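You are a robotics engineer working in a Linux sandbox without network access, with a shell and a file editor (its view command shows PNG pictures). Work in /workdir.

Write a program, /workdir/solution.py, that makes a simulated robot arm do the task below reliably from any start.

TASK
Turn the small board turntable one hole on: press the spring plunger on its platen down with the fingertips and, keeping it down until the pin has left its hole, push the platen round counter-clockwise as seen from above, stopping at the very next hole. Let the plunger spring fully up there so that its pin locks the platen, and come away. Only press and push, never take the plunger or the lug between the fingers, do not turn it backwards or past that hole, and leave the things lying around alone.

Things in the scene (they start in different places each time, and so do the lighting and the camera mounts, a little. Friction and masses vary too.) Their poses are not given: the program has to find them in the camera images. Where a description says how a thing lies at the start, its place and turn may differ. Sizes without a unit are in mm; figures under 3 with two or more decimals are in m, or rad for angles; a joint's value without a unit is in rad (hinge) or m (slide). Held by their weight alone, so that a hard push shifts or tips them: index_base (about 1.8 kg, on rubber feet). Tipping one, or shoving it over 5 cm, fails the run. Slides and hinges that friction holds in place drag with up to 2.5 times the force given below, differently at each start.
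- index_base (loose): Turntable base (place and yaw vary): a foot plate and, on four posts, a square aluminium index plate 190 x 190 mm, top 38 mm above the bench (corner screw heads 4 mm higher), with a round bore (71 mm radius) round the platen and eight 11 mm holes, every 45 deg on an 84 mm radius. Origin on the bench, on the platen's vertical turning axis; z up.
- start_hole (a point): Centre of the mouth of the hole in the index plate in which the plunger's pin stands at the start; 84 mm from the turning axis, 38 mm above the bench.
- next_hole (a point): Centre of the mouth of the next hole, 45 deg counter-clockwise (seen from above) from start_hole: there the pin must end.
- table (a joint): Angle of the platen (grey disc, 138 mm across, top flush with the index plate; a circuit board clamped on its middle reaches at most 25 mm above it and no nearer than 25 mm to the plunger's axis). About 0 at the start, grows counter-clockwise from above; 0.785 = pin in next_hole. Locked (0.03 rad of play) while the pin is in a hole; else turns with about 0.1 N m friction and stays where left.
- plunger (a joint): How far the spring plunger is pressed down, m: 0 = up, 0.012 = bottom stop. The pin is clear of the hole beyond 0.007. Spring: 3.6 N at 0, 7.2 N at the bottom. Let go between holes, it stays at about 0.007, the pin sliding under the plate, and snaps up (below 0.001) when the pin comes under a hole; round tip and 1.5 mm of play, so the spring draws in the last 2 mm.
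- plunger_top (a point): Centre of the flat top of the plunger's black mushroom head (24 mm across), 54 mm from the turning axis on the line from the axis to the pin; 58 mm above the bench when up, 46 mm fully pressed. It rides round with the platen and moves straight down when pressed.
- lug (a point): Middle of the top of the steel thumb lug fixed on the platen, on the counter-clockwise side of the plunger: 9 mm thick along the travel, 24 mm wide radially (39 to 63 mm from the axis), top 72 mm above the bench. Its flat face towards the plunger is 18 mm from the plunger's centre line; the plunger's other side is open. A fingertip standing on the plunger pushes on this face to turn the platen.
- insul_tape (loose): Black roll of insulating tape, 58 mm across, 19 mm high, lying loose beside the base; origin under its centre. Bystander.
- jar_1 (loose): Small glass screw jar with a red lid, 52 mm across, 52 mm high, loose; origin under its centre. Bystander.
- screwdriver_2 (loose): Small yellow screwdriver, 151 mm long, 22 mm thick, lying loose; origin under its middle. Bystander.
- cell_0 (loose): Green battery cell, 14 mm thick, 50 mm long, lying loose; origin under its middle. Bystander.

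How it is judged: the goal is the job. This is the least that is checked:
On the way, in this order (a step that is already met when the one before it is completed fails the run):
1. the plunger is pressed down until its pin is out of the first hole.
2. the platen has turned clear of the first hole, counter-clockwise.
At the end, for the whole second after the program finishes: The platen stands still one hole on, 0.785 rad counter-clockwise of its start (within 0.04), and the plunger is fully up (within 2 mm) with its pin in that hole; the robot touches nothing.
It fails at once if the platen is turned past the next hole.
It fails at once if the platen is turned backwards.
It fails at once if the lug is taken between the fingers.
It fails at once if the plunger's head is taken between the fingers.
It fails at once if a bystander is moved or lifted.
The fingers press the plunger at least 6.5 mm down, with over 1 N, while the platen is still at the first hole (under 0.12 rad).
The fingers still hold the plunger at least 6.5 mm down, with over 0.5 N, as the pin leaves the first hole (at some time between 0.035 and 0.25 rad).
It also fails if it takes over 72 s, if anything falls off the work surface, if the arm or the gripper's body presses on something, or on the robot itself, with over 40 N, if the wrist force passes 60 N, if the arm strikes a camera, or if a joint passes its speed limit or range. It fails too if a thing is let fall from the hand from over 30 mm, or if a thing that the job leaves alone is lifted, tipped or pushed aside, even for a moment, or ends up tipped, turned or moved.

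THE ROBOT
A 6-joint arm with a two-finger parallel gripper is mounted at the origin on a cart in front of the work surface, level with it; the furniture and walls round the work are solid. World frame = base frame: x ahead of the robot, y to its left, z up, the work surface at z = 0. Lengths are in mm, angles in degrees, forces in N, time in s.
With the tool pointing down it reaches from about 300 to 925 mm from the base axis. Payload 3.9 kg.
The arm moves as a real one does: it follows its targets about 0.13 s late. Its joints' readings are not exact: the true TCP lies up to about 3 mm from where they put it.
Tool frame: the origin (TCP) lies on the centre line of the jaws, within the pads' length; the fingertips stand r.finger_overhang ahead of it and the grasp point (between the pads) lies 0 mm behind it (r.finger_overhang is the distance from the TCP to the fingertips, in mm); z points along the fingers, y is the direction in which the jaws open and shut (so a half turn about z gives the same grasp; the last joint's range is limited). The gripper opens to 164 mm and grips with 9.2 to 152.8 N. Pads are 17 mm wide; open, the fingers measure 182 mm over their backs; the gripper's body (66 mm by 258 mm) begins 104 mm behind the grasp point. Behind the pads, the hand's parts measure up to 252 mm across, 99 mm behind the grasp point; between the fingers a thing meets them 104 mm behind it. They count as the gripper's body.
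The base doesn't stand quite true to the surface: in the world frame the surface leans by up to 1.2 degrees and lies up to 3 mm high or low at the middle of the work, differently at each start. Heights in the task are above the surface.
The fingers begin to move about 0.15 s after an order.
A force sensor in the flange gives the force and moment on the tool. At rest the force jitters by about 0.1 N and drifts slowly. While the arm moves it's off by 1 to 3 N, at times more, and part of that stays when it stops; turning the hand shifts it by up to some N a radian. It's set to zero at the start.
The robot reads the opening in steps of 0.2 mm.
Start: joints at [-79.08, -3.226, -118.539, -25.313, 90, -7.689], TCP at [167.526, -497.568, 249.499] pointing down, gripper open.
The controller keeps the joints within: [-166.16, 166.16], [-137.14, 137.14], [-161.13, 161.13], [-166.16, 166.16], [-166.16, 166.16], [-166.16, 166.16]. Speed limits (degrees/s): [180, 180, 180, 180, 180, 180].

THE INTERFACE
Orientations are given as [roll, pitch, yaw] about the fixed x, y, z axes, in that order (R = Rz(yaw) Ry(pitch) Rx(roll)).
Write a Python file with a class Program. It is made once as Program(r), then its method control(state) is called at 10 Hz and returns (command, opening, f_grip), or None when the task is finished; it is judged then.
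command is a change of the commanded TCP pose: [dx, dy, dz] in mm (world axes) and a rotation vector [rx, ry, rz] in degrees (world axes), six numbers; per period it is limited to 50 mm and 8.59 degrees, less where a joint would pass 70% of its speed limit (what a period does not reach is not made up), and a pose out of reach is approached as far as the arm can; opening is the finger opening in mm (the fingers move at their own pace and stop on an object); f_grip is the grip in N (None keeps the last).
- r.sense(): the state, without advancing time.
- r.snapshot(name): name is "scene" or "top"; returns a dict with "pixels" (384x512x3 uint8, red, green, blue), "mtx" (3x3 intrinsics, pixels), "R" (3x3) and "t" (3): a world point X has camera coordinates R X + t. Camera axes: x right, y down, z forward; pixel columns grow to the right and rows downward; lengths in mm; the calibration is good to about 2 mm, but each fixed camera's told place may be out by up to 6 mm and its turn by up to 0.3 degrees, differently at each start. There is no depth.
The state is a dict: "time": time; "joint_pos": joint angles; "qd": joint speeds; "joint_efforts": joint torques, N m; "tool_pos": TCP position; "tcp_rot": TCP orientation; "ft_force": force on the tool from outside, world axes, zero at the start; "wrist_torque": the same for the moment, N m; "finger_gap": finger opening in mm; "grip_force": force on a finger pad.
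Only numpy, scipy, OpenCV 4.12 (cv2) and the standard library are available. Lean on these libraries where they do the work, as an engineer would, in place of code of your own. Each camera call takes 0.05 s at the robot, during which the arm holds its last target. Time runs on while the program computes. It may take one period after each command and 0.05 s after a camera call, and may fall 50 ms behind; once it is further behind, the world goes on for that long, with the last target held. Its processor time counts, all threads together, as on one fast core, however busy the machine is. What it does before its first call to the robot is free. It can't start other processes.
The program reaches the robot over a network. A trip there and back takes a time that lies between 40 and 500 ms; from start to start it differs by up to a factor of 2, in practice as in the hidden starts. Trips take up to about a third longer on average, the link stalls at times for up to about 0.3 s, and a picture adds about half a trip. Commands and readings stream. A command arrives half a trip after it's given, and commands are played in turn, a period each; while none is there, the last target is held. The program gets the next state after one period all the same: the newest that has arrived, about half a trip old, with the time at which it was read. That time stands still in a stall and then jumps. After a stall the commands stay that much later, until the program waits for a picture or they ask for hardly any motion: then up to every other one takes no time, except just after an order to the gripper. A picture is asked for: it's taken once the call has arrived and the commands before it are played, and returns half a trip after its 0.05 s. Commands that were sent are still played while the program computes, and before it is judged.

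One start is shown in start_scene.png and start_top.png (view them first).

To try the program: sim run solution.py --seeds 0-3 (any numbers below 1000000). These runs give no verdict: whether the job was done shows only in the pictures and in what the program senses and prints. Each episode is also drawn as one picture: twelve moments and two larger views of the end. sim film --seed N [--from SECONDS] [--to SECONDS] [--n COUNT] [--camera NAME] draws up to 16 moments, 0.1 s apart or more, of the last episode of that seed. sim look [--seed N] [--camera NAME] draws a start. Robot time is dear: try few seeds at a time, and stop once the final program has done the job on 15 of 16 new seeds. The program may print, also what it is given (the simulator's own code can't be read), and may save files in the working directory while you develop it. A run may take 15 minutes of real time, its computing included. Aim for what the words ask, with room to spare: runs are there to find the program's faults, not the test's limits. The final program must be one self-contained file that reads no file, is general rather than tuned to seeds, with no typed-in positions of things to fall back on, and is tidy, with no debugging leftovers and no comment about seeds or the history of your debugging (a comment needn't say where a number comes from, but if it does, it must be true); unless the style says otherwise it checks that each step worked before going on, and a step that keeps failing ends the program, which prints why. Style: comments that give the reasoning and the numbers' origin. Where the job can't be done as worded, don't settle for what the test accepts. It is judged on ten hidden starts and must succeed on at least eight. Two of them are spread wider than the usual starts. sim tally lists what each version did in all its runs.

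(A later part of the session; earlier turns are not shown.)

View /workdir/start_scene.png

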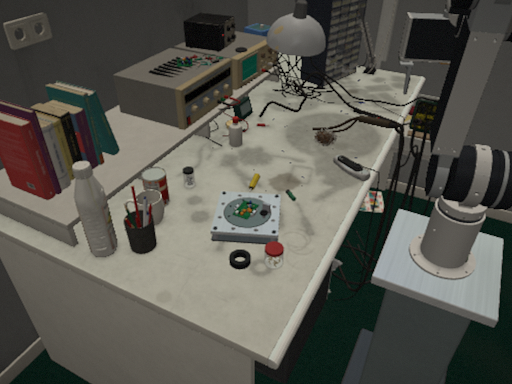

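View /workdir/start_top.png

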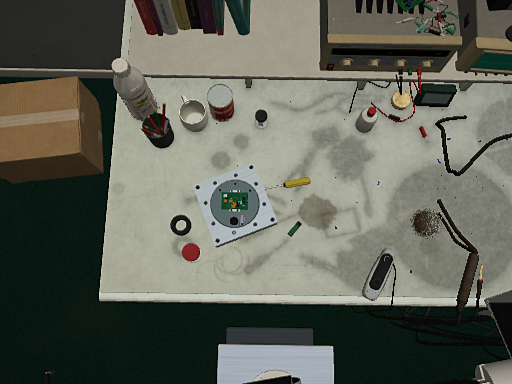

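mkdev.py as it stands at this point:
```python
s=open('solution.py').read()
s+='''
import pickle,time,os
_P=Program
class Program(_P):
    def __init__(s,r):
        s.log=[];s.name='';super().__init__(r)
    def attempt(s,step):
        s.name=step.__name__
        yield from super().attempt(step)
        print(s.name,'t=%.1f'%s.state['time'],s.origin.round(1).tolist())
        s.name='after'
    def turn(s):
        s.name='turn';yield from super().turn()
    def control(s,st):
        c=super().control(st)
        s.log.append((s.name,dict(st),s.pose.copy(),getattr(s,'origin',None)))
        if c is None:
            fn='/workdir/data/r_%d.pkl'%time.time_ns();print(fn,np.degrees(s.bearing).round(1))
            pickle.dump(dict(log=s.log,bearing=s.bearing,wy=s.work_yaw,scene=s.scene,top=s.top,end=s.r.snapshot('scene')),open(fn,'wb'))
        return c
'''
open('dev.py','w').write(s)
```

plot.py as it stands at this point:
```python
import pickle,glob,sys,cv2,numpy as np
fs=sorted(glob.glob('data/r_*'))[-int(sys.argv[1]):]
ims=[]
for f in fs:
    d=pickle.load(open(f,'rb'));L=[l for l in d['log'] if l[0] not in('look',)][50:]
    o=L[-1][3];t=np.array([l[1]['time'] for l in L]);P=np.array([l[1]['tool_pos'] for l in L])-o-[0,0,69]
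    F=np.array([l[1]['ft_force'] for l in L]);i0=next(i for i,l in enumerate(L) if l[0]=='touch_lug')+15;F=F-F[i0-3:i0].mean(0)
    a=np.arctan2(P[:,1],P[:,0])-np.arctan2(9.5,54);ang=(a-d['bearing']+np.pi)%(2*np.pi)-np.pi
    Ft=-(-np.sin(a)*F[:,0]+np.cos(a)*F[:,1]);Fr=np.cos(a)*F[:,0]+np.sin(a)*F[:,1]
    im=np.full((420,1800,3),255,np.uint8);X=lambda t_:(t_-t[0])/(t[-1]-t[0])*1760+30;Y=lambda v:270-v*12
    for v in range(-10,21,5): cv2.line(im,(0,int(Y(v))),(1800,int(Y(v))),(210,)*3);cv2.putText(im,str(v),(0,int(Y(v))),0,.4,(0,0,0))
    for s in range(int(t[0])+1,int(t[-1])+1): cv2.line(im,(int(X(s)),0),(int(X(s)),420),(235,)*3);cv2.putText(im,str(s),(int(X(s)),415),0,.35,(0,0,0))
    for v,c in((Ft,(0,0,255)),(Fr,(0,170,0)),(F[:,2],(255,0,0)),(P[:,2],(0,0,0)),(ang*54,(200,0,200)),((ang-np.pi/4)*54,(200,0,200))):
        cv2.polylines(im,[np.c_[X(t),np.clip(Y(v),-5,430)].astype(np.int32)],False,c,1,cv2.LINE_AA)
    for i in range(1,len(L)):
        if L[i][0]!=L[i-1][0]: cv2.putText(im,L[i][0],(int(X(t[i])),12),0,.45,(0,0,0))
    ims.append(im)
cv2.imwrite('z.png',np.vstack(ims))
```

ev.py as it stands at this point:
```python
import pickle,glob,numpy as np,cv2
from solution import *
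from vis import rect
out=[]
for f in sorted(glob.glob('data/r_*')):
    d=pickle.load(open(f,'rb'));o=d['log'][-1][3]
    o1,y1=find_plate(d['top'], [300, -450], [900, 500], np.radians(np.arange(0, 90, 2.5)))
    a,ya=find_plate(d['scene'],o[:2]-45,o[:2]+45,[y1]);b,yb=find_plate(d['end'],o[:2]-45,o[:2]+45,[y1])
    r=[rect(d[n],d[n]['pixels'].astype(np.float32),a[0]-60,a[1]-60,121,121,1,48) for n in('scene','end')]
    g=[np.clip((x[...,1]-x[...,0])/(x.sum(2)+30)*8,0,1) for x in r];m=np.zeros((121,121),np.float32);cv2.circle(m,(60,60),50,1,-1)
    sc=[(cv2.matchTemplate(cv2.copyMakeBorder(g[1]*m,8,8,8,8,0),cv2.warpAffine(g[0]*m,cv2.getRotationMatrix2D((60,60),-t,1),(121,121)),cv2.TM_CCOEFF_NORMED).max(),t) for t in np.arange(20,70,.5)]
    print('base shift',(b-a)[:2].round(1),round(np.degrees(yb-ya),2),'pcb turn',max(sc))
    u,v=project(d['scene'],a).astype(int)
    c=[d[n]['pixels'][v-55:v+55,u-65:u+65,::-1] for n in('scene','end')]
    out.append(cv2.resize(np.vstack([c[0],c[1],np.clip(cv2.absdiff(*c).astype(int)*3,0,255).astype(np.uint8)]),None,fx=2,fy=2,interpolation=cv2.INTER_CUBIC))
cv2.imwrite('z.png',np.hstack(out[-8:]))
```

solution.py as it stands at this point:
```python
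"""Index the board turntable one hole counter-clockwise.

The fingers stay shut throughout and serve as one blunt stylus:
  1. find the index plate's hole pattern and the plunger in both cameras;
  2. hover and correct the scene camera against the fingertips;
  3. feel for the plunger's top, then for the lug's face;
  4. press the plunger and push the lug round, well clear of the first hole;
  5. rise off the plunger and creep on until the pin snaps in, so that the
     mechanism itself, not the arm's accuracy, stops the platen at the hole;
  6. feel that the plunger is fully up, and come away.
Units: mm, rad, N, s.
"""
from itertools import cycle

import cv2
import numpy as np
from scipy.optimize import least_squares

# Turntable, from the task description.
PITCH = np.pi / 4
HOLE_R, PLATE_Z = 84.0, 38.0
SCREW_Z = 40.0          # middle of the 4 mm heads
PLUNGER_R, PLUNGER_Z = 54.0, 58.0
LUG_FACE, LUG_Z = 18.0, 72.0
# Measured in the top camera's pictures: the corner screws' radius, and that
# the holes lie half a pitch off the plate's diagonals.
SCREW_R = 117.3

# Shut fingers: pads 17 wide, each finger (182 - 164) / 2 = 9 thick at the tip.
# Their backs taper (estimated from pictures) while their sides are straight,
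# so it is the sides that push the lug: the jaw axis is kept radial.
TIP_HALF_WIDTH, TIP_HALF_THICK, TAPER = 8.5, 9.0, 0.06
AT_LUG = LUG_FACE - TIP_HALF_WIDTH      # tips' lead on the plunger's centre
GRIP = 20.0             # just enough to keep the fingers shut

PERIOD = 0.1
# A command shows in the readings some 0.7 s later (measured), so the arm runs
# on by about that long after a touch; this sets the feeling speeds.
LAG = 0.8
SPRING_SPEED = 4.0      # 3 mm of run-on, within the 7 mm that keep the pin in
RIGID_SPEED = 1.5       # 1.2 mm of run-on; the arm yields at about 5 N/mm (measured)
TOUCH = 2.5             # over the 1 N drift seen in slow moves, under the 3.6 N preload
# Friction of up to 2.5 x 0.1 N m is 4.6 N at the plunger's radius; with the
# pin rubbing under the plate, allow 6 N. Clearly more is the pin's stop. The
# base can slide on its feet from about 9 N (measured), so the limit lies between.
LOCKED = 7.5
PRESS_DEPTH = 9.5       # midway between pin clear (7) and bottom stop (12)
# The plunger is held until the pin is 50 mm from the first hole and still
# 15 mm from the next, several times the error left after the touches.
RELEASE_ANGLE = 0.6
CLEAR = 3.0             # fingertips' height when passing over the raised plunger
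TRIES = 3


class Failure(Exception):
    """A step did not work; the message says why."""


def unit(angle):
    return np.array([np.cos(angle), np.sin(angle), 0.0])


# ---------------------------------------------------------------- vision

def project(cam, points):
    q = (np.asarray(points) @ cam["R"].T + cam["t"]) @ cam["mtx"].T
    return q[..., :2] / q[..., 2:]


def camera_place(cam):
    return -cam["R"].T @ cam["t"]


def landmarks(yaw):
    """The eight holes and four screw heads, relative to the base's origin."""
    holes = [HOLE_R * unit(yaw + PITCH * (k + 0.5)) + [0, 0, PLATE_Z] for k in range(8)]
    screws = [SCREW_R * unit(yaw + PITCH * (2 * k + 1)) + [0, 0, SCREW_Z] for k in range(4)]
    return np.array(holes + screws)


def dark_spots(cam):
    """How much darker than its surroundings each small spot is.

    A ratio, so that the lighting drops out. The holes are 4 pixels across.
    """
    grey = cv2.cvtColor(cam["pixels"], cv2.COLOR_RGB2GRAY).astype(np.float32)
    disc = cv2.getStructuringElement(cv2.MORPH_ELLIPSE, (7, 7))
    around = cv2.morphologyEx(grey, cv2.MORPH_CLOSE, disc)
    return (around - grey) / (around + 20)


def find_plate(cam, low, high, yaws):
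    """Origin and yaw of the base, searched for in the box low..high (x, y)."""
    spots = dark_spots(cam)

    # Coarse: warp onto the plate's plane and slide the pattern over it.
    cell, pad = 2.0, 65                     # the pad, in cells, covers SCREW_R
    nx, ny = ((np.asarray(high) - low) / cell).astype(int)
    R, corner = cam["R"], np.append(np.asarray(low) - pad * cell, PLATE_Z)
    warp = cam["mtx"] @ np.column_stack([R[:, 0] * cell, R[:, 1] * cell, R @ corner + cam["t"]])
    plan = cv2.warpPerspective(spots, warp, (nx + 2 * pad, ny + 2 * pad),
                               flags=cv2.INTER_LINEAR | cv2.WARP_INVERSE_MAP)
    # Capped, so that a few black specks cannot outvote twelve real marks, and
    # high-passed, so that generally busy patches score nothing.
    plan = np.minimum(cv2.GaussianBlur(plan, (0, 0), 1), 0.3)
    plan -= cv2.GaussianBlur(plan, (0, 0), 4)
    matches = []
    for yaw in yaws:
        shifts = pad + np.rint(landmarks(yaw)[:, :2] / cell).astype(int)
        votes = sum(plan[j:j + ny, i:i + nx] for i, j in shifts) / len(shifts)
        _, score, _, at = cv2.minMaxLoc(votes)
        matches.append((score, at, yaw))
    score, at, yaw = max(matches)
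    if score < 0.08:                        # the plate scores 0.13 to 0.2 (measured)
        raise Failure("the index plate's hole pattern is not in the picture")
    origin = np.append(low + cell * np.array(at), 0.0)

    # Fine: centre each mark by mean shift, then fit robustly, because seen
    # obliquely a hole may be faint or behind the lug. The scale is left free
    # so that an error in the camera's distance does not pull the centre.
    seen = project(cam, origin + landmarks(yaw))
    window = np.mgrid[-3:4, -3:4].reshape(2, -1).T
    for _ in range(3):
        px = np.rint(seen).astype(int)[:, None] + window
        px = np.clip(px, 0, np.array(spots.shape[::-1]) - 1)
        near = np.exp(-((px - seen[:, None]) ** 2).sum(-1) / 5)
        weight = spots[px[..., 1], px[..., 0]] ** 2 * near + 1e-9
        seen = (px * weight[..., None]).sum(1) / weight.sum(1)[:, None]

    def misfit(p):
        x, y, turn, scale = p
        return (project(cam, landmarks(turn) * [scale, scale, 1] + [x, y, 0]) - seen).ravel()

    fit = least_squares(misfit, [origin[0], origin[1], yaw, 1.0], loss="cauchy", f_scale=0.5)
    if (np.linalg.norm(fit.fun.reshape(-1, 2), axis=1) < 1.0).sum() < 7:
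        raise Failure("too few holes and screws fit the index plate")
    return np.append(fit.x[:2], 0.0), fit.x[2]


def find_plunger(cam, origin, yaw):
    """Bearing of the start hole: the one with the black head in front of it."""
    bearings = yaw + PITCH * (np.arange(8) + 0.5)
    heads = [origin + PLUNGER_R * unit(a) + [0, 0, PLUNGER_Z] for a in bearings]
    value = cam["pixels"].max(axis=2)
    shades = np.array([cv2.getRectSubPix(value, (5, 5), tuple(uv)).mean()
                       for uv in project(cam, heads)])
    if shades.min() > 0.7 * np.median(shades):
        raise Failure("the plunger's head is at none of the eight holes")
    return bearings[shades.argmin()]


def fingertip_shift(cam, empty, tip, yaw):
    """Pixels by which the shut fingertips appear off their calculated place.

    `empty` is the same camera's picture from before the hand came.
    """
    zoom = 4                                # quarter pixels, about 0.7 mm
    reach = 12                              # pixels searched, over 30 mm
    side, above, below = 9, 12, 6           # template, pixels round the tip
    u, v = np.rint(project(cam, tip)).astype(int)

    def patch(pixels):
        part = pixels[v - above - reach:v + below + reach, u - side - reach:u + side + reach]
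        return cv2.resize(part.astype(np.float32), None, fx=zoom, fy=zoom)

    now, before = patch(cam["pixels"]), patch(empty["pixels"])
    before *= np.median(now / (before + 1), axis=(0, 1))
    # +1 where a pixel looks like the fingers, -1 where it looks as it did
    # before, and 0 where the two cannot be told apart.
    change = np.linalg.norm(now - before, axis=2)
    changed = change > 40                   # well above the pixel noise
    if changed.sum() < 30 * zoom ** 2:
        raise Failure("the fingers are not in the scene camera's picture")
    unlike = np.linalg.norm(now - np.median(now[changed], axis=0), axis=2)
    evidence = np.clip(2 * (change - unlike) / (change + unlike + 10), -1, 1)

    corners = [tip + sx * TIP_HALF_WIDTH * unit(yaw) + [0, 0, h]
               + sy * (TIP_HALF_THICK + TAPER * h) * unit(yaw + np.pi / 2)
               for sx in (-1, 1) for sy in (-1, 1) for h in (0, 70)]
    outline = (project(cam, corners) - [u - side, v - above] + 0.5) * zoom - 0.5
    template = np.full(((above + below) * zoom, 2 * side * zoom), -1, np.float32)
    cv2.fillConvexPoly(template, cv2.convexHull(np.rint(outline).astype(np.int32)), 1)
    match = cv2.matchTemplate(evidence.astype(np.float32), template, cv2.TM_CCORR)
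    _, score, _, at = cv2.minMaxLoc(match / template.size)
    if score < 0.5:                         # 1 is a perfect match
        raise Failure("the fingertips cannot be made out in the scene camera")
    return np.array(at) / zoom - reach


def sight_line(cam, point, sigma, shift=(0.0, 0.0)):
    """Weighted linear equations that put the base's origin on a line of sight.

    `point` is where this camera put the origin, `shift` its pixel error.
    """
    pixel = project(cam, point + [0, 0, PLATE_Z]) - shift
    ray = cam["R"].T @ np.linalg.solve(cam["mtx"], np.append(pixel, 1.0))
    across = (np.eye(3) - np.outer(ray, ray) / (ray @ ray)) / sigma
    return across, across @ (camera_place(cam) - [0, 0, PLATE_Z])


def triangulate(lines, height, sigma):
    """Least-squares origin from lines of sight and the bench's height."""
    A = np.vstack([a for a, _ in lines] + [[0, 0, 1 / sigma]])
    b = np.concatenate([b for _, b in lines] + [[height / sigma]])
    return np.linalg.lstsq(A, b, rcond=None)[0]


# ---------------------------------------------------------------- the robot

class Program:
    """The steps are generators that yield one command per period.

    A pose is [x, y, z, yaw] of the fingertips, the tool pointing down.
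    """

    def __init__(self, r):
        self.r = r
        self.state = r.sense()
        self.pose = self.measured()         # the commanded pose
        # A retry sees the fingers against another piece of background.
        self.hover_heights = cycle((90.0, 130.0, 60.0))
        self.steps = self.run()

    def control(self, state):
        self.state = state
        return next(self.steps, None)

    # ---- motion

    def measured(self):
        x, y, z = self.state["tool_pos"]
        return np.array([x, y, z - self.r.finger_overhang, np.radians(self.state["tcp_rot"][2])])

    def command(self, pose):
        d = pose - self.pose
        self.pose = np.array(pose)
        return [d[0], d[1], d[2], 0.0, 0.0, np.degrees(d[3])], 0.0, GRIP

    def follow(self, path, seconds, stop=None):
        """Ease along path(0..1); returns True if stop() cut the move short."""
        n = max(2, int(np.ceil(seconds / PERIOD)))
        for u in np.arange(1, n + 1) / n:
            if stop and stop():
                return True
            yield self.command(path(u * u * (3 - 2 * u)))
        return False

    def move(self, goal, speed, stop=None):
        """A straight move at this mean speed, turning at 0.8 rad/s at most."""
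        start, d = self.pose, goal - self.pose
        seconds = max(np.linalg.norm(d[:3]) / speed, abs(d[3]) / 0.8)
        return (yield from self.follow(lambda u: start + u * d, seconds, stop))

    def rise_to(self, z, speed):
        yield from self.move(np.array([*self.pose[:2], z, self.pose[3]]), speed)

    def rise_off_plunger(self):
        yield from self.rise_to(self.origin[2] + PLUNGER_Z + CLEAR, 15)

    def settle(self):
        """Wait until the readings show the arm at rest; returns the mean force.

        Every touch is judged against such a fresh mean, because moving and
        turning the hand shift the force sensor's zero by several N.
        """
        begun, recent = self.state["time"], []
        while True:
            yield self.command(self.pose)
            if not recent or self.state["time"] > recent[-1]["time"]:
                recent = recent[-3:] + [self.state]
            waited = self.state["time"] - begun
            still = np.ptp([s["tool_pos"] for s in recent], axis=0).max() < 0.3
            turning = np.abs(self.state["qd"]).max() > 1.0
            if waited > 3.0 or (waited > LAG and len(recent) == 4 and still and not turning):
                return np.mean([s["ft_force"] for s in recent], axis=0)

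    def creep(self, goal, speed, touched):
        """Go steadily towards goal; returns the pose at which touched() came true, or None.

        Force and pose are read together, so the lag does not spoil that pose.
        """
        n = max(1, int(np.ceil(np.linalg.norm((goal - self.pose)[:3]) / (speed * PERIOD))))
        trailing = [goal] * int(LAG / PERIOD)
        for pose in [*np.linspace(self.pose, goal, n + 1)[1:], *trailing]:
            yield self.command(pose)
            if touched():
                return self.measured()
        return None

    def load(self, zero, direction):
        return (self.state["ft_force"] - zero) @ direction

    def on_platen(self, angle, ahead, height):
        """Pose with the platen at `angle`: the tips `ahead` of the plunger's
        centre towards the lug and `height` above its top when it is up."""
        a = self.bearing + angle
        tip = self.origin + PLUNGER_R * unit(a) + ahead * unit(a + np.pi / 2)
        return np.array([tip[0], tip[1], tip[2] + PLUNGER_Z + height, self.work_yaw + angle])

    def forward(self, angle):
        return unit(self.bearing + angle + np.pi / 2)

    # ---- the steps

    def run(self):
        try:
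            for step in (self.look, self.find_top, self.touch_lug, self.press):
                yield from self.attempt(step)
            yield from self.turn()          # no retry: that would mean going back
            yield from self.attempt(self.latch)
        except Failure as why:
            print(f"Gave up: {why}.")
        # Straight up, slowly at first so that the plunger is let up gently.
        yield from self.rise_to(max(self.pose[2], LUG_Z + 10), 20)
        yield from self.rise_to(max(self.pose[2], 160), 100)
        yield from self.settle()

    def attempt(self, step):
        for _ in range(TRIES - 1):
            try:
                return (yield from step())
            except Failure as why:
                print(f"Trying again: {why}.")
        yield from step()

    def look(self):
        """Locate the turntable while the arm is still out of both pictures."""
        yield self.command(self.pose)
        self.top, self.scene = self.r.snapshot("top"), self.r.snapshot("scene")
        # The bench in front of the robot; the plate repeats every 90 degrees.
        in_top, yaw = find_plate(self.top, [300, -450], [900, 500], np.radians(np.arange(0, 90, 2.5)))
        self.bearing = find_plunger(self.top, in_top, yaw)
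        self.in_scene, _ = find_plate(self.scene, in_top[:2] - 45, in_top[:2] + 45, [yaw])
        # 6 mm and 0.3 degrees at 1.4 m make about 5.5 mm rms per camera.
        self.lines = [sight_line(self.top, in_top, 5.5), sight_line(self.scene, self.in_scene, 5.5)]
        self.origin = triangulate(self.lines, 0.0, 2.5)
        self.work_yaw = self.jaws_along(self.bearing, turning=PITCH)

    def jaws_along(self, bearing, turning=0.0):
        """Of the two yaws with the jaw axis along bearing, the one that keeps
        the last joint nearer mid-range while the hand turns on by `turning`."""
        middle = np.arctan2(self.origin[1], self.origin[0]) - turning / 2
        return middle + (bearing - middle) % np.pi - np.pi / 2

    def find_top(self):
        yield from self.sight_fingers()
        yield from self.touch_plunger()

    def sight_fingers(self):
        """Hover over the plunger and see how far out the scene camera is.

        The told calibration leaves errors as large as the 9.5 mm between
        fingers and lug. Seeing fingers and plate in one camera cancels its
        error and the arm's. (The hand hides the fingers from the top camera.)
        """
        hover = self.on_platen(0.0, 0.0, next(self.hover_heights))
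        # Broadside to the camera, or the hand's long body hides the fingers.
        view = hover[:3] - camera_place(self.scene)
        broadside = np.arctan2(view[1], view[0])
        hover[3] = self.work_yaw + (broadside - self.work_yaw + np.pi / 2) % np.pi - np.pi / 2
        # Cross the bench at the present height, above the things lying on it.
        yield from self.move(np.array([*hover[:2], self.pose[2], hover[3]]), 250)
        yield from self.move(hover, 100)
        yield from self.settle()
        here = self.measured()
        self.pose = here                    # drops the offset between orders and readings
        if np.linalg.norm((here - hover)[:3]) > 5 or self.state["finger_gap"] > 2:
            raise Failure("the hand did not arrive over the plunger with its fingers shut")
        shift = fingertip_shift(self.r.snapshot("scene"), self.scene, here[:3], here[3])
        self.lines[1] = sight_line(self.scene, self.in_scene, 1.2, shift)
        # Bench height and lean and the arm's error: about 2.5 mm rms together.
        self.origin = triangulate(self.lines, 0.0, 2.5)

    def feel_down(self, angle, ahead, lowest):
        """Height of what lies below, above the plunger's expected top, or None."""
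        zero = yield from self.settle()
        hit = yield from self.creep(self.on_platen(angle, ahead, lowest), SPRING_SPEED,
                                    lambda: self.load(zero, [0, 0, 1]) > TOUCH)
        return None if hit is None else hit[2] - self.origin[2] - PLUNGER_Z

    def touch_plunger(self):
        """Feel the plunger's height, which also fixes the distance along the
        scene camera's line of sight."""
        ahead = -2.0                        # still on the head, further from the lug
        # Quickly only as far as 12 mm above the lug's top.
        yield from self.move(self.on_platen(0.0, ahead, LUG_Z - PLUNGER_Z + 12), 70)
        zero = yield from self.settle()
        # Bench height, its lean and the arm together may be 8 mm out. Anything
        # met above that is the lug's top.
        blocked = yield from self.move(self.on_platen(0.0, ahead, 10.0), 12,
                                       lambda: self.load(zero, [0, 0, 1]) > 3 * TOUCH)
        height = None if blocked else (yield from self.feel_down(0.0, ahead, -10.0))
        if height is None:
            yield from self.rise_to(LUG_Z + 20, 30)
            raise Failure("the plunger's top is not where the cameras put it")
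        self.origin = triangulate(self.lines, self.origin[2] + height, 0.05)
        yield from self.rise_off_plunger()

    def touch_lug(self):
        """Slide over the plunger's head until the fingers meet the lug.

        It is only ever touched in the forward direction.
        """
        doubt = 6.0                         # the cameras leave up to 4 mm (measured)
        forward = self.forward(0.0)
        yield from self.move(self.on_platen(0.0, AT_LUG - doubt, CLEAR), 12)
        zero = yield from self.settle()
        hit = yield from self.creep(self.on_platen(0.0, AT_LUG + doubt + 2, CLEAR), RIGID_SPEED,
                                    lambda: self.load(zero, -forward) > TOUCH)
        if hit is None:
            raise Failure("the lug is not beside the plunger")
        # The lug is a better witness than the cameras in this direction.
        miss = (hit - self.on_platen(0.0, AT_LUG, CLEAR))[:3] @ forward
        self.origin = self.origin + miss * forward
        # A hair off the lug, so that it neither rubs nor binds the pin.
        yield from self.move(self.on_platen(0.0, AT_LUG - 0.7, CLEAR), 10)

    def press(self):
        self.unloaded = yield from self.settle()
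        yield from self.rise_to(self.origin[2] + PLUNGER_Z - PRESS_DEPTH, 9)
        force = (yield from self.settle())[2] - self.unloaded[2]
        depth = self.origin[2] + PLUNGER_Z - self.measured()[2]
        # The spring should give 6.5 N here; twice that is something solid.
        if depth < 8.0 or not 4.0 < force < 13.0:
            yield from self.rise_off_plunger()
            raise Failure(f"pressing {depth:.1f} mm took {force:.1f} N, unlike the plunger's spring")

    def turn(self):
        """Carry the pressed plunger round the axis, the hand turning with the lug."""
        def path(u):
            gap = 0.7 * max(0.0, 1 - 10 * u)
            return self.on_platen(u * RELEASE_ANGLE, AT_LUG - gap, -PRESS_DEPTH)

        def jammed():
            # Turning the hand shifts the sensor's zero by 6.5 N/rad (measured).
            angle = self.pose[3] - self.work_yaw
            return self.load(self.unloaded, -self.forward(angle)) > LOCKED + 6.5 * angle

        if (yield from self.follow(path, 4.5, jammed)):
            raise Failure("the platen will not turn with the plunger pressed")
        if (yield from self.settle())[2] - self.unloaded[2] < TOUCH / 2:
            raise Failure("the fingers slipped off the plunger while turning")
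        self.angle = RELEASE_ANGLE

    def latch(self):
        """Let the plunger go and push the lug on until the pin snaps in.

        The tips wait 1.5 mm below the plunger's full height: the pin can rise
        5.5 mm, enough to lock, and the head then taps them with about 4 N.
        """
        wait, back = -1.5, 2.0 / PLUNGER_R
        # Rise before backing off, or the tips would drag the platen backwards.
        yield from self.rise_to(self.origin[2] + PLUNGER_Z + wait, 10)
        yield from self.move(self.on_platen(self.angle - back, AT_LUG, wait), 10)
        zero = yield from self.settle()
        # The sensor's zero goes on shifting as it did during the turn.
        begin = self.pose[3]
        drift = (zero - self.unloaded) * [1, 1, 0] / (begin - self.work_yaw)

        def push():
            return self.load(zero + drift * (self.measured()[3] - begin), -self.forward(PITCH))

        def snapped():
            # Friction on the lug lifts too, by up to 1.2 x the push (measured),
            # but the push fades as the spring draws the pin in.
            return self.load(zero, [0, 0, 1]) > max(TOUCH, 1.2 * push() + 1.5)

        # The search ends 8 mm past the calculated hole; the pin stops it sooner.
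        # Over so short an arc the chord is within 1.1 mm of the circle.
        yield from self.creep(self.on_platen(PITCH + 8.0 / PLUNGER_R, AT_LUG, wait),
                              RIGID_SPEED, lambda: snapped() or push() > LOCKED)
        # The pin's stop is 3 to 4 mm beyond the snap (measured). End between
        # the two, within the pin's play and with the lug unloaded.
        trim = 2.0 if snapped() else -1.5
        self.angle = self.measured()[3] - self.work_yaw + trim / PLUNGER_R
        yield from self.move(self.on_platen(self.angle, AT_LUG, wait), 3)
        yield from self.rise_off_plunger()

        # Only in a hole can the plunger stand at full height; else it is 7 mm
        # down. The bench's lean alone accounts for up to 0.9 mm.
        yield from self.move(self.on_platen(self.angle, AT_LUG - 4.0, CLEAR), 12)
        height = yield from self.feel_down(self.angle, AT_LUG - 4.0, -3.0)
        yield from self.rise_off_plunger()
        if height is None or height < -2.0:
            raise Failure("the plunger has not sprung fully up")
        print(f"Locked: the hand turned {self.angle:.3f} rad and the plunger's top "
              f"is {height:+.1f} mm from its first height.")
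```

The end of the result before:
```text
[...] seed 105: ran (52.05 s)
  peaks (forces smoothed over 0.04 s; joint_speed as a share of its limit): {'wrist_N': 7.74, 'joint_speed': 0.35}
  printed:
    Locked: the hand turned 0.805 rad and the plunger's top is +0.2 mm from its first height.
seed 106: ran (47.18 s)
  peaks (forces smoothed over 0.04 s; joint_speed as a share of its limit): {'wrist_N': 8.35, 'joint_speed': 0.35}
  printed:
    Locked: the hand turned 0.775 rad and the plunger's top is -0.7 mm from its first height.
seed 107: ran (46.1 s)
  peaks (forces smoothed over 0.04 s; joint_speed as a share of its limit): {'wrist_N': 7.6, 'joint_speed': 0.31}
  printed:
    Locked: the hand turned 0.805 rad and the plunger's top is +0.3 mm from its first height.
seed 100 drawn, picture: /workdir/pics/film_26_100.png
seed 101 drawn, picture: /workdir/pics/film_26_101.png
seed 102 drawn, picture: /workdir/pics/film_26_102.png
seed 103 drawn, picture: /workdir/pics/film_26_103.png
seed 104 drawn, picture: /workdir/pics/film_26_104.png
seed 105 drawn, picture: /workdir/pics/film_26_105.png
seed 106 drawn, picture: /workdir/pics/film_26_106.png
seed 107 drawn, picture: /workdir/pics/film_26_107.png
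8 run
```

```bash
cd /workdir; python mkdev.py; sim run dev.py --seeds 102; python plot.py 1; cp z.png z2.png; python ev.py | tail -1
```

View /workdir/z2.png

View /workdir/pics/film_26_102.png

```text
seed 102: ran (54.77 s)
  peaks (forces smoothed over 0.04 s; joint_speed as a share of its limit): {'wrist_N': 14.64, 'joint_speed': 0.36}
  printed:
    look t=0.0 [543.3, 50.6, -0.4]
    find_top t=15.4 [541.4, 49.8, 0.0]
    touch_lug t=23.6 [539.7, 47.2, 0.0]
    press t=27.1 [539.7, 47.2, 0.0]
    Locked: the hand turned 0.823 rad and the plunger's top is -0.4 mm from its first height.
    latch t=50.0 [539.7, 47.2, 0.0]
    /workdir/data/r_1799224266756629413.pkl 147.0
seed 102 drawn, picture: /workdir/pics/film_27_102.png
1 run
base shift [ 0.2 -0.2] 0.12 pcb turn (np.float32(0.90613645), np.float64(45.5))
```

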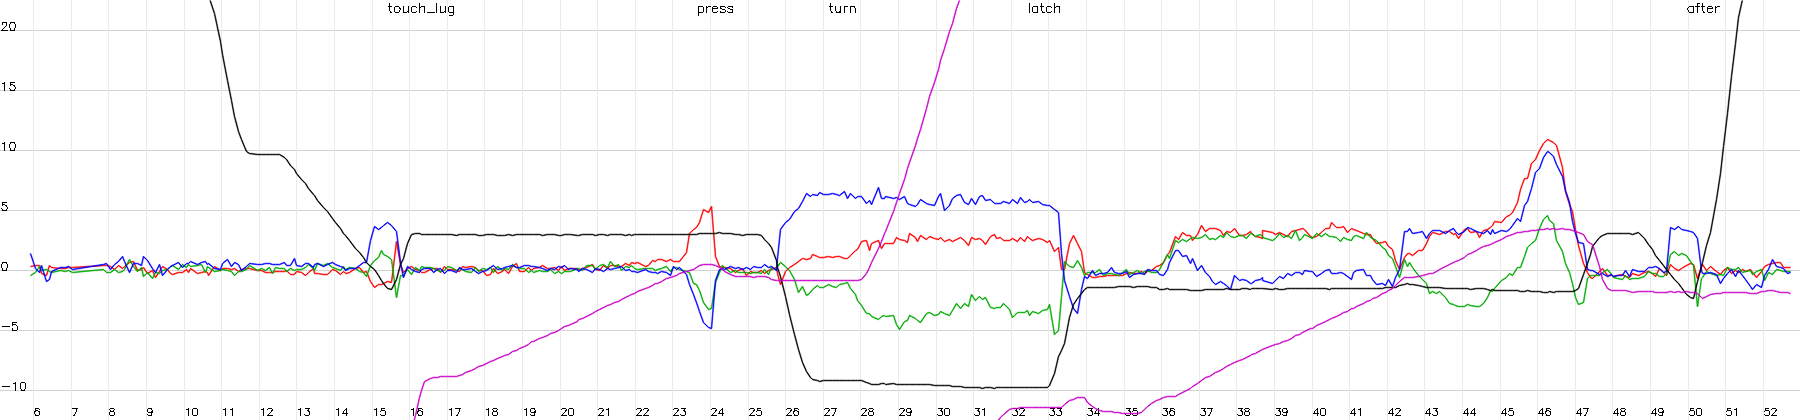

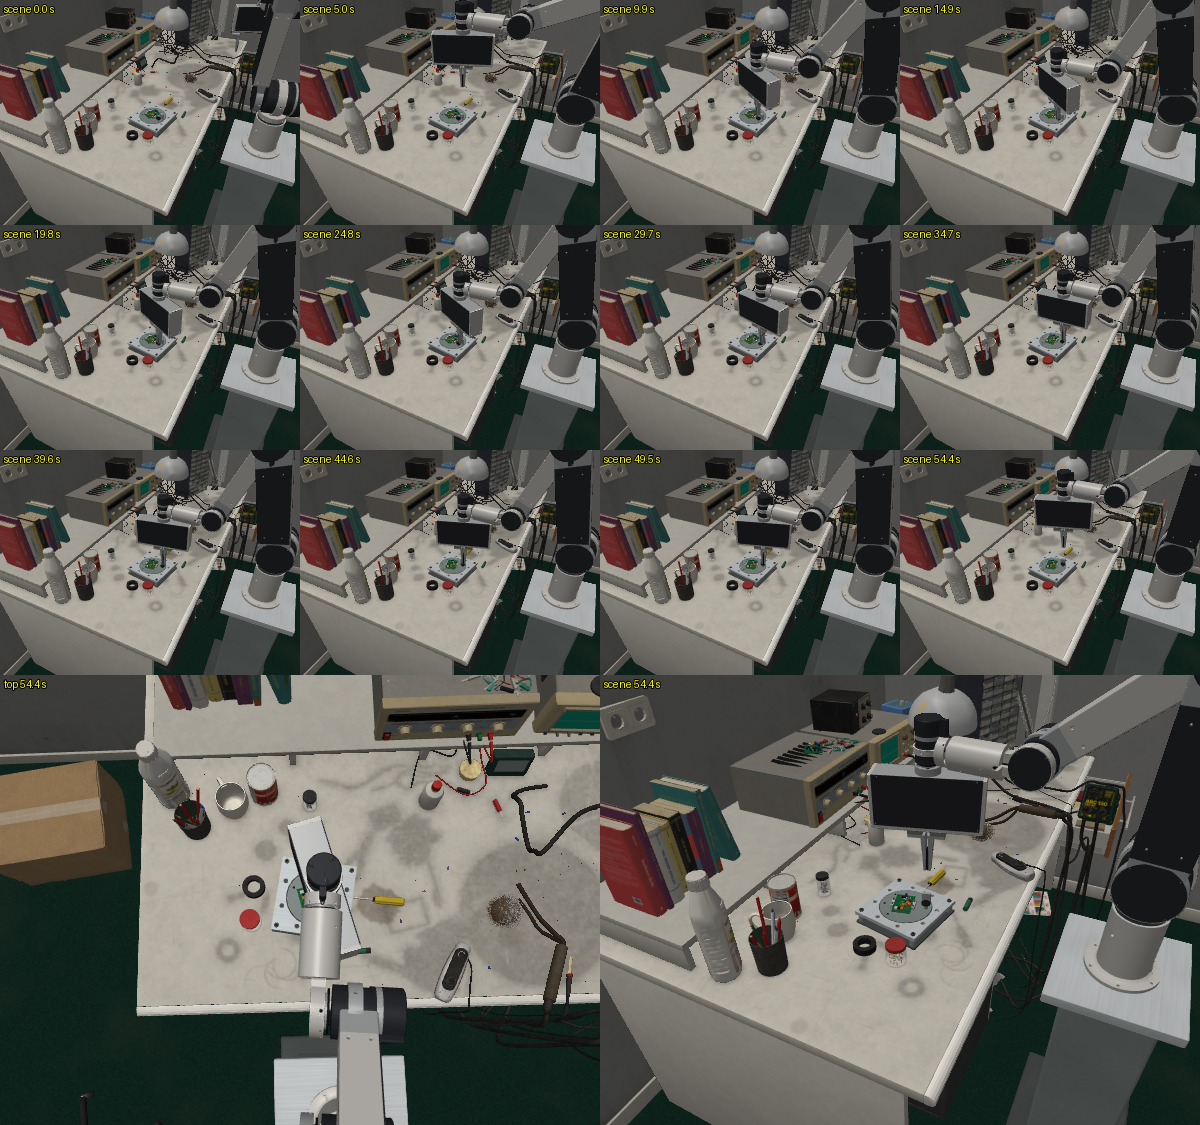

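```bash
cd /workdir; cat > t3.py <<'E'
import pickle,glob,numpy as np
for f in sorted(glob.glob('data/r_*')):
    d=pickle.load(open(f,'rb'));L=[l for l in d['log'] if l[0]=='latch']
    yaw=np.array([l[2][3] for l in L]);i0=int(np.argmin(yaw))
    while yaw[i0+1]==yaw[i0]: i0+=1
    i1=int(np.argmax(yaw))+8
    F=np.array([l[1]['ft_force'] for l in L]);F=F-F[i0-3:i0+1].mean(0)
    a=d['bearing']+np.pi/4+np.pi/2;push=-(F[:,0]*np.cos(a)+F[:,1]*np.sin(a));z=F[:,2]
    out=[]
    for i in range(i0+1,i1):
        w=slice(max(i0,i-9),i+1)
        jump=z[i]-z[max(i0,i-4):i+1].min();dp=push[i]-push[w][:5].mean()
        if z[i]>2.2 and jump>1.5: out.append('%.1f[z%.1f j%.1f dp%.1f]'%((np.radians(L[i][1]['tcp_rot'][2])-d['wy']-np.pi/4)*54,z[i],jump,dp))
    print(*out[:11],'\n')
E
python t3.py
```

```text
-9.9[z3.0 j3.2 dp3.4] -9.2[z3.5 j3.7 dp3.5] -8.5[z2.7 j2.8 dp3.9] -8.1[z2.9 j2.8 dp3.6] -1.5[z3.5 j4.7 dp-0.4] -1.4[z3.4 j4.6 dp-0.7] -1.3[z3.5 j4.5 dp-0.9] -1.2[z3.6 j4.6 dp-0.7] 3.1[z5.3 j2.4 dp3.1] 3.2[z5.8 j2.9 dp3.8] 3.4[z6.9 j3.3 dp4.5] 

0.1[z3.6 j3.4 dp-4.2] 0.2[z3.9 j3.7 dp-3.4] 0.4[z3.6 j3.5 dp-2.5] 0.5[z3.5 j3.4 dp-2.3] 

-2.9[z3.9 j4.6 dp-1.6] -2.7[z3.5 j4.0 dp-1.0] -2.6[z3.5 j4.0 dp-0.8] -2.5[z3.5 j3.6 dp-0.5] 

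-9.7[z3.2 j3.2 dp4.1] -9.5[z2.6 j1.7 dp4.2] -9.4[z2.4 j1.5 dp4.2] -0.6[z4.0 j5.3 dp-4.2] -0.5[z3.9 j5.1 dp-2.7] -0.3[z3.9 j5.1 dp-2.5] -0.2[z4.2 j4.6 dp-2.3] 

-9.8[z2.7 j2.0 dp3.8] -9.7[z2.9 j2.1 dp4.0] -9.5[z3.0 j2.2 dp3.6] 0.4[z4.3 j5.0 dp-3.1] 0.6[z4.3 j4.6 dp-1.8] 0.7[z4.3 j4.3 dp-1.5] 0.8[z4.1 j3.8 dp-0.7] 

-2.0[z2.8 j4.5 dp-2.1] -1.8[z2.9 j4.7 dp-1.7] -1.7[z3.0 j4.1 dp-1.8] -1.5[z3.1 j3.3 dp-1.4] 

-1.2[z4.5 j5.0 dp-2.9] -1.1[z3.6 j4.1 dp-0.7] -0.9[z3.8 j4.3 dp-0.3] -0.8[z3.6 j3.5 dp-0.5] 3.8[z5.7 j1.8 dp2.7] 3.9[z6.2 j2.2 dp3.5] 3.9[z6.2 j1.9 dp3.4] 4.2[z7.4 j2.6 dp4.4] 4.4[z8.2 j2.4 dp4.8] 4.5[z8.7 j2.6 dp4.4] 

-9.3[z2.2 j2.2 dp2.6] -9.1[z3.0 j3.0 dp3.1] -9.0[z3.4 j3.3 dp3.2] -8.9[z3.7 j2.4 dp3.4] -1.0[z3.7 j4.6 dp-3.7] -0.8[z3.4 j4.3 dp-2.5] -0.7[z3.4 j4.1 dp-2.4] -0.5[z3.6 j3.8 dp-2.3] 3.8[z5.4 j1.5 dp2.9] 3.9[z5.9 j1.8 dp2.6] 4.0[z6.1 j1.9 dp2.8] 

-1.2[z3.5 j4.6 dp-1.6] -1.1[z3.5 j4.5 dp-1.0] -1.0[z3.8 j4.1 dp-0.8] -0.9[z3.3 j3.0 dp-0.6] 3.6[z5.6 j2.0 dp3.6] 3.7[z6.0 j2.0 dp3.3] 3.9[z7.1 j2.8 dp4.3] 4.0[z8.5 j4.1 dp4.3] 4.2[z8.7 j3.1 dp4.5] 4.3[z9.7 j3.7 dp4.4] 4.4[z10.2 j3.1 dp4.1]
```

```bash
cd /workdir; python - <<'E'
s=open('solution.py').read()
def rep(a,b):
    global s
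    assert s.count(a)==1,a
    s=s.replace(a,b)
a=s.index("        def push():");b=s.index("        # The search ends 8 mm")
s=s[:a]+'''        lifts, pushes = [0.0] * 5, [0.0] * 10       # one reading per period

        def snapped():
            # Friction on the lug can lift as suddenly, but only along with a
            # push that grows by over 2.5 N. At the snap the push has fallen
            # since 0.7 s before, as the spring draws the pin in (both measured).
            jumped = lifts[-1] > TOUCH + min(lifts[-5:]) and lifts[-1] > 2.0
            return jumped and pushes[-1] < np.mean(pushes[-10:-5]) + 1.0

        def arrived():
            shifted = zero + drift * (self.measured()[3] - begin)
            lifts.append(self.load(shifted, [0, 0, 1]))
            pushes.append(self.load(shifted, -self.forward(PITCH)))
            return snapped() or pushes[-1] > LOCKED

'''+s[b:]
rep("""(begin - self.work_yaw)

""","""(begin - self.work_yaw)
""")
rep("""        yield from self.creep(self.on_platen(PITCH + 8.0 / PLUNGER_R, AT_LUG, wait),
                              RIGID_SPEED, lambda: snapped() or push() > LOCKED)
""","""        yield from self.creep(self.on_platen(PITCH + 8.0 / PLUNGER_R, AT_LUG, wait), RIGID_SPEED, arrived)
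""")
s=s.replace("rise_to(","to_height(")
rep("        self.work_yaw = self.jaws_along(self.bearing, turning=PITCH)\n","")
a=s.index("\n    def jaws_along");b=s.index("\n    def find_top")
s=s[:a]+'''        # Of the two yaws with the jaw axis radial, the one that keeps the last
        # joint nearer mid-range during the turn.
        middle = np.arctan2(self.origin[1], self.origin[0]) - PITCH / 2
        self.work_yaw = middle + (self.bearing - middle) % np.pi - np.pi / 2
'''+s[b:]
rep("# just enough to keep the fingers shut","# a light grip: it only keeps the fingers shut")
rep("turning at 0.8 rad/s at most","turning at a mean 0.8 rad/s at most")
open('solution.py','w').write(s)
E
sim run solution.py --seeds 200-207 | grep -v drawn
```

```text
seed 200: ran (47.98 s, 0.07 s of it while the program computed)
  peaks (forces smoothed over 0.04 s; joint_speed as a share of its limit): {'wrist_N': 8.21, 'joint_speed': 0.37}
  printed:
    Locked: the hand turned 0.792 rad and the plunger's top is -0.0 mm from its first height.
seed 201: ran (49.13 s)
  peaks (forces smoothed over 0.04 s; joint_speed as a share of its limit): {'wrist_N': 8.13, 'joint_speed': 0.37}
  printed:
    Locked: the hand turned 0.784 rad and the plunger's top is -0.8 mm from its first height.
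seed 202: ran (46.08 s, 0.07 s of it while the program computed)
  peaks (forces smoothed over 0.04 s; joint_speed as a share of its limit): {'wrist_N': 7.75, 'joint_speed': 0.28}
  printed:
    Locked: the hand turned 0.788 rad and the plunger's top is -0.0 mm from its first height.
seed 203: ran (50.99 s, 0.07 s of it while the program computed)
  peaks (forces smoothed over 0.04 s; joint_speed as a share of its limit): {'wrist_N': 9.15, 'joint_speed': 0.37}
  printed:
    Locked: the hand turned 0.822 rad and the plunger's top is +0.7 mm from its first height.
seed 204: ran (48.33 s)
  peaks (forces smoothed over 0.04 s; joint_speed as a share of its limit): {'wrist_N': 8.06, 'joint_speed': 0.36}
  printed:
    Locked: the hand turned 0.788 rad and the plunger's top is -0.1 mm from its first height.
seed 205: ran (46.61 s)
  peaks (forces smoothed over 0.04 s; joint_speed as a share of its limit): {'wrist_N': 7.3, 'joint_speed': 0.37}
  printed:
    Locked: the hand turned 0.811 rad and the plunger's top is -0.3 mm from its first height.
seed 206: ran (49.43 s)
  peaks (forces smoothed over 0.04 s; joint_speed as a share of its limit): {'wrist_N': 8.44, 'joint_speed': 0.35}
  printed:
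    Locked: the hand turned 0.773 rad and the plunger's top is +0.5 mm from its first height.
seed 207: ran (46.51 s)
  peaks (forces smoothed over 0.04 s; joint_speed as a share of its limit): {'wrist_N': 7.83, 'joint_speed': 0.35}
  printed:
    Locked: the hand turned 0.803 rad and the plunger's top is +0.1 mm from its first height.
8 run
```

```bash
cd /workdir; sim run solution.py --seeds 208-215 | grep -v drawn; python - <<'E'
import cv2,glob,numpy as np
T=[]
for s in range(200,216):
    im=cv2.imread(sorted(glob.glob('pics/film_*_%d.png'%s))[-1])
    a=cv2.resize(im[80:160,95:215],(330,220),interpolation=cv2.INTER_CUBIC);b=cv2.resize(im[675+160:675+320,790:1030],(330,220),interpolation=cv2.INTER_CUBIC)
    cv2.putText(a,str(s),(3,15),0,.5,(0,0,255));T.append(np.hstack([a,b]))
T+= [T[0]*0]*2
cv2.imwrite('z.png',np.vstack([np.hstack(T[i:i+3]) for i in range(0,18,3)]))
E
sim tally
```

View /workdir/z.png

```text
seed 208: ran (50.39 s)
  peaks (forces smoothed over 0.04 s; joint_speed as a share of its limit): {'wrist_N': 7.34, 'joint_speed': 0.35}
  printed:
    Locked: the hand turned 0.816 rad and the plunger's top is -0.4 mm from its first height.
seed 209: ran (46.82 s)
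  peaks (forces smoothed over 0.04 s; joint_speed as a share of its limit): {'wrist_N': 7.28, 'joint_speed': 0.37}
  printed:
    Locked: the hand turned 0.816 rad and the plunger's top is +0.4 mm from its first height.
seed 210: ran (46.2 s)
  peaks (forces smoothed over 0.04 s; joint_speed as a share of its limit): {'wrist_N': 7.43, 'joint_speed': 0.31}
  printed:
    Locked: the hand turned 0.778 rad and the plunger's top is +0.5 mm from its first height.
seed 211: ran (46.85 s)
  peaks (forces smoothed over 0.04 s; joint_speed as a share of its limit): {'wrist_N': 8.02, 'joint_speed': 0.3}
  printed:
    Locked: the hand turned 0.793 rad and the plunger's top is -0.5 mm from its first height.
seed 212: ran (45.01 s)
  peaks (forces smoothed over 0.04 s; joint_speed as a share of its limit): {'wrist_N': 8.17, 'joint_speed': 0.26}
  printed:
    Locked: the hand turned 0.791 rad and the plunger's top is +0.5 mm from its first height.
seed 213: ran (47.38 s)
  peaks (forces smoothed over 0.04 s; joint_speed as a share of its limit): {'wrist_N': 8.45, 'joint_speed': 0.34}
  printed:
    Locked: the hand turned 0.777 rad and the plunger's top is +0.0 mm from its first height.
seed 214: ran (47.67 s)
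  peaks (forces smoothed over 0.04 s; joint_speed as a share of its limit): {'wrist_N': 8.65, 'joint_speed': 0.3}
  printed:
    Locked: the hand turned 0.790 rad and the plunger's top is -0.4 mm from its first height.
seed 215: ran (47.09 s)
  peaks (forces smoothed over 0.04 s; joint_speed as a share of its limit): {'wrist_N': 7.73, 'joint_speed': 0.26}
  printed:
    Locked: the hand turned 0.788 rad and the plunger's top is +0.0 mm from its first height.
8 run
version 1, cap.py: 8 runs, on seeds 0-7; peak wrist force 0 N, highest fall 0 mm, largest shift of a thing to be left alone 0 mm
version 2, hov.py: 2 runs, on seeds 0-1; peak wrist force 4 N, highest fall 0 mm, largest shift of a thing to be left alone 0 mm
version 3, dev.py: 2 runs, on seeds 0-1; peak wrist force 16 N, highest fall 0 mm, largest shift of a thing to be left alone 0 mm
version 4, dev.py: 4 runs, on seeds 2-5; peak wrist force 9 N, highest fall 0 mm, largest shift of a thing to be left alone 0 mm
version 5, dev_nosnap.py: 2 runs, on seeds 6-7; peak wrist force 16 N, highest fall 0 mm, largest shift of a thing to be left alone 0 mm
version 6, solution.py: 8 runs, on seeds 100-107; peak wrist force 15 N, highest fall 0 mm, largest shift of a thing to be left alone 0 mm
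version 7, dev.py: 1 runs, on seeds 102; peak wrist force 15 N, highest fall 0 mm, largest shift of a thing to be left alone 0 mm
version 8, solution.py as it stands: 16 runs, on seeds 200-215; peak wrist force 9 N, highest fall 0 mm, largest shift of a thing to be left alone 0 mm
```

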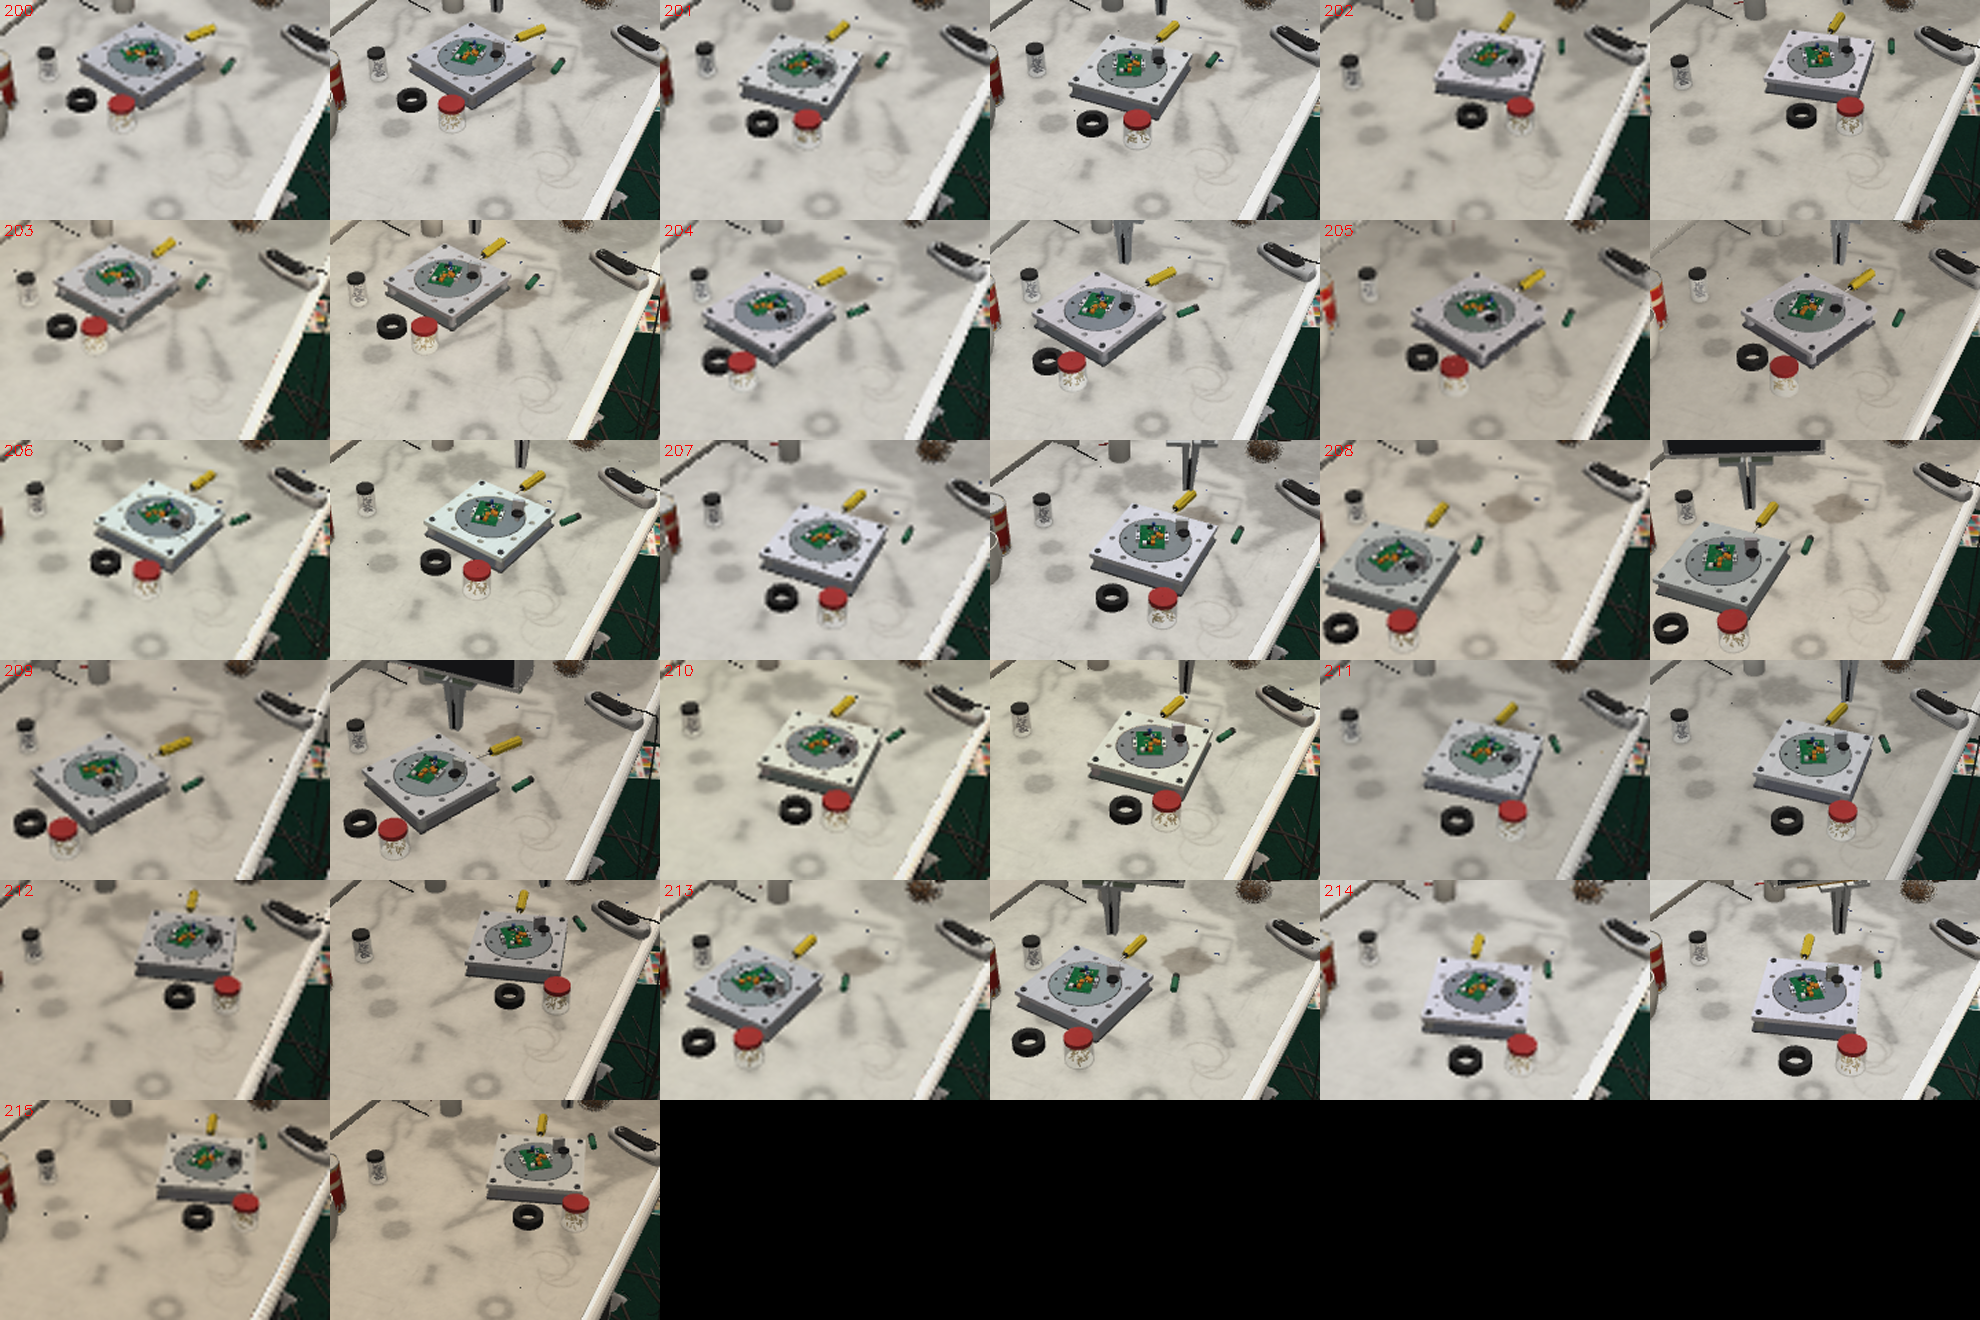

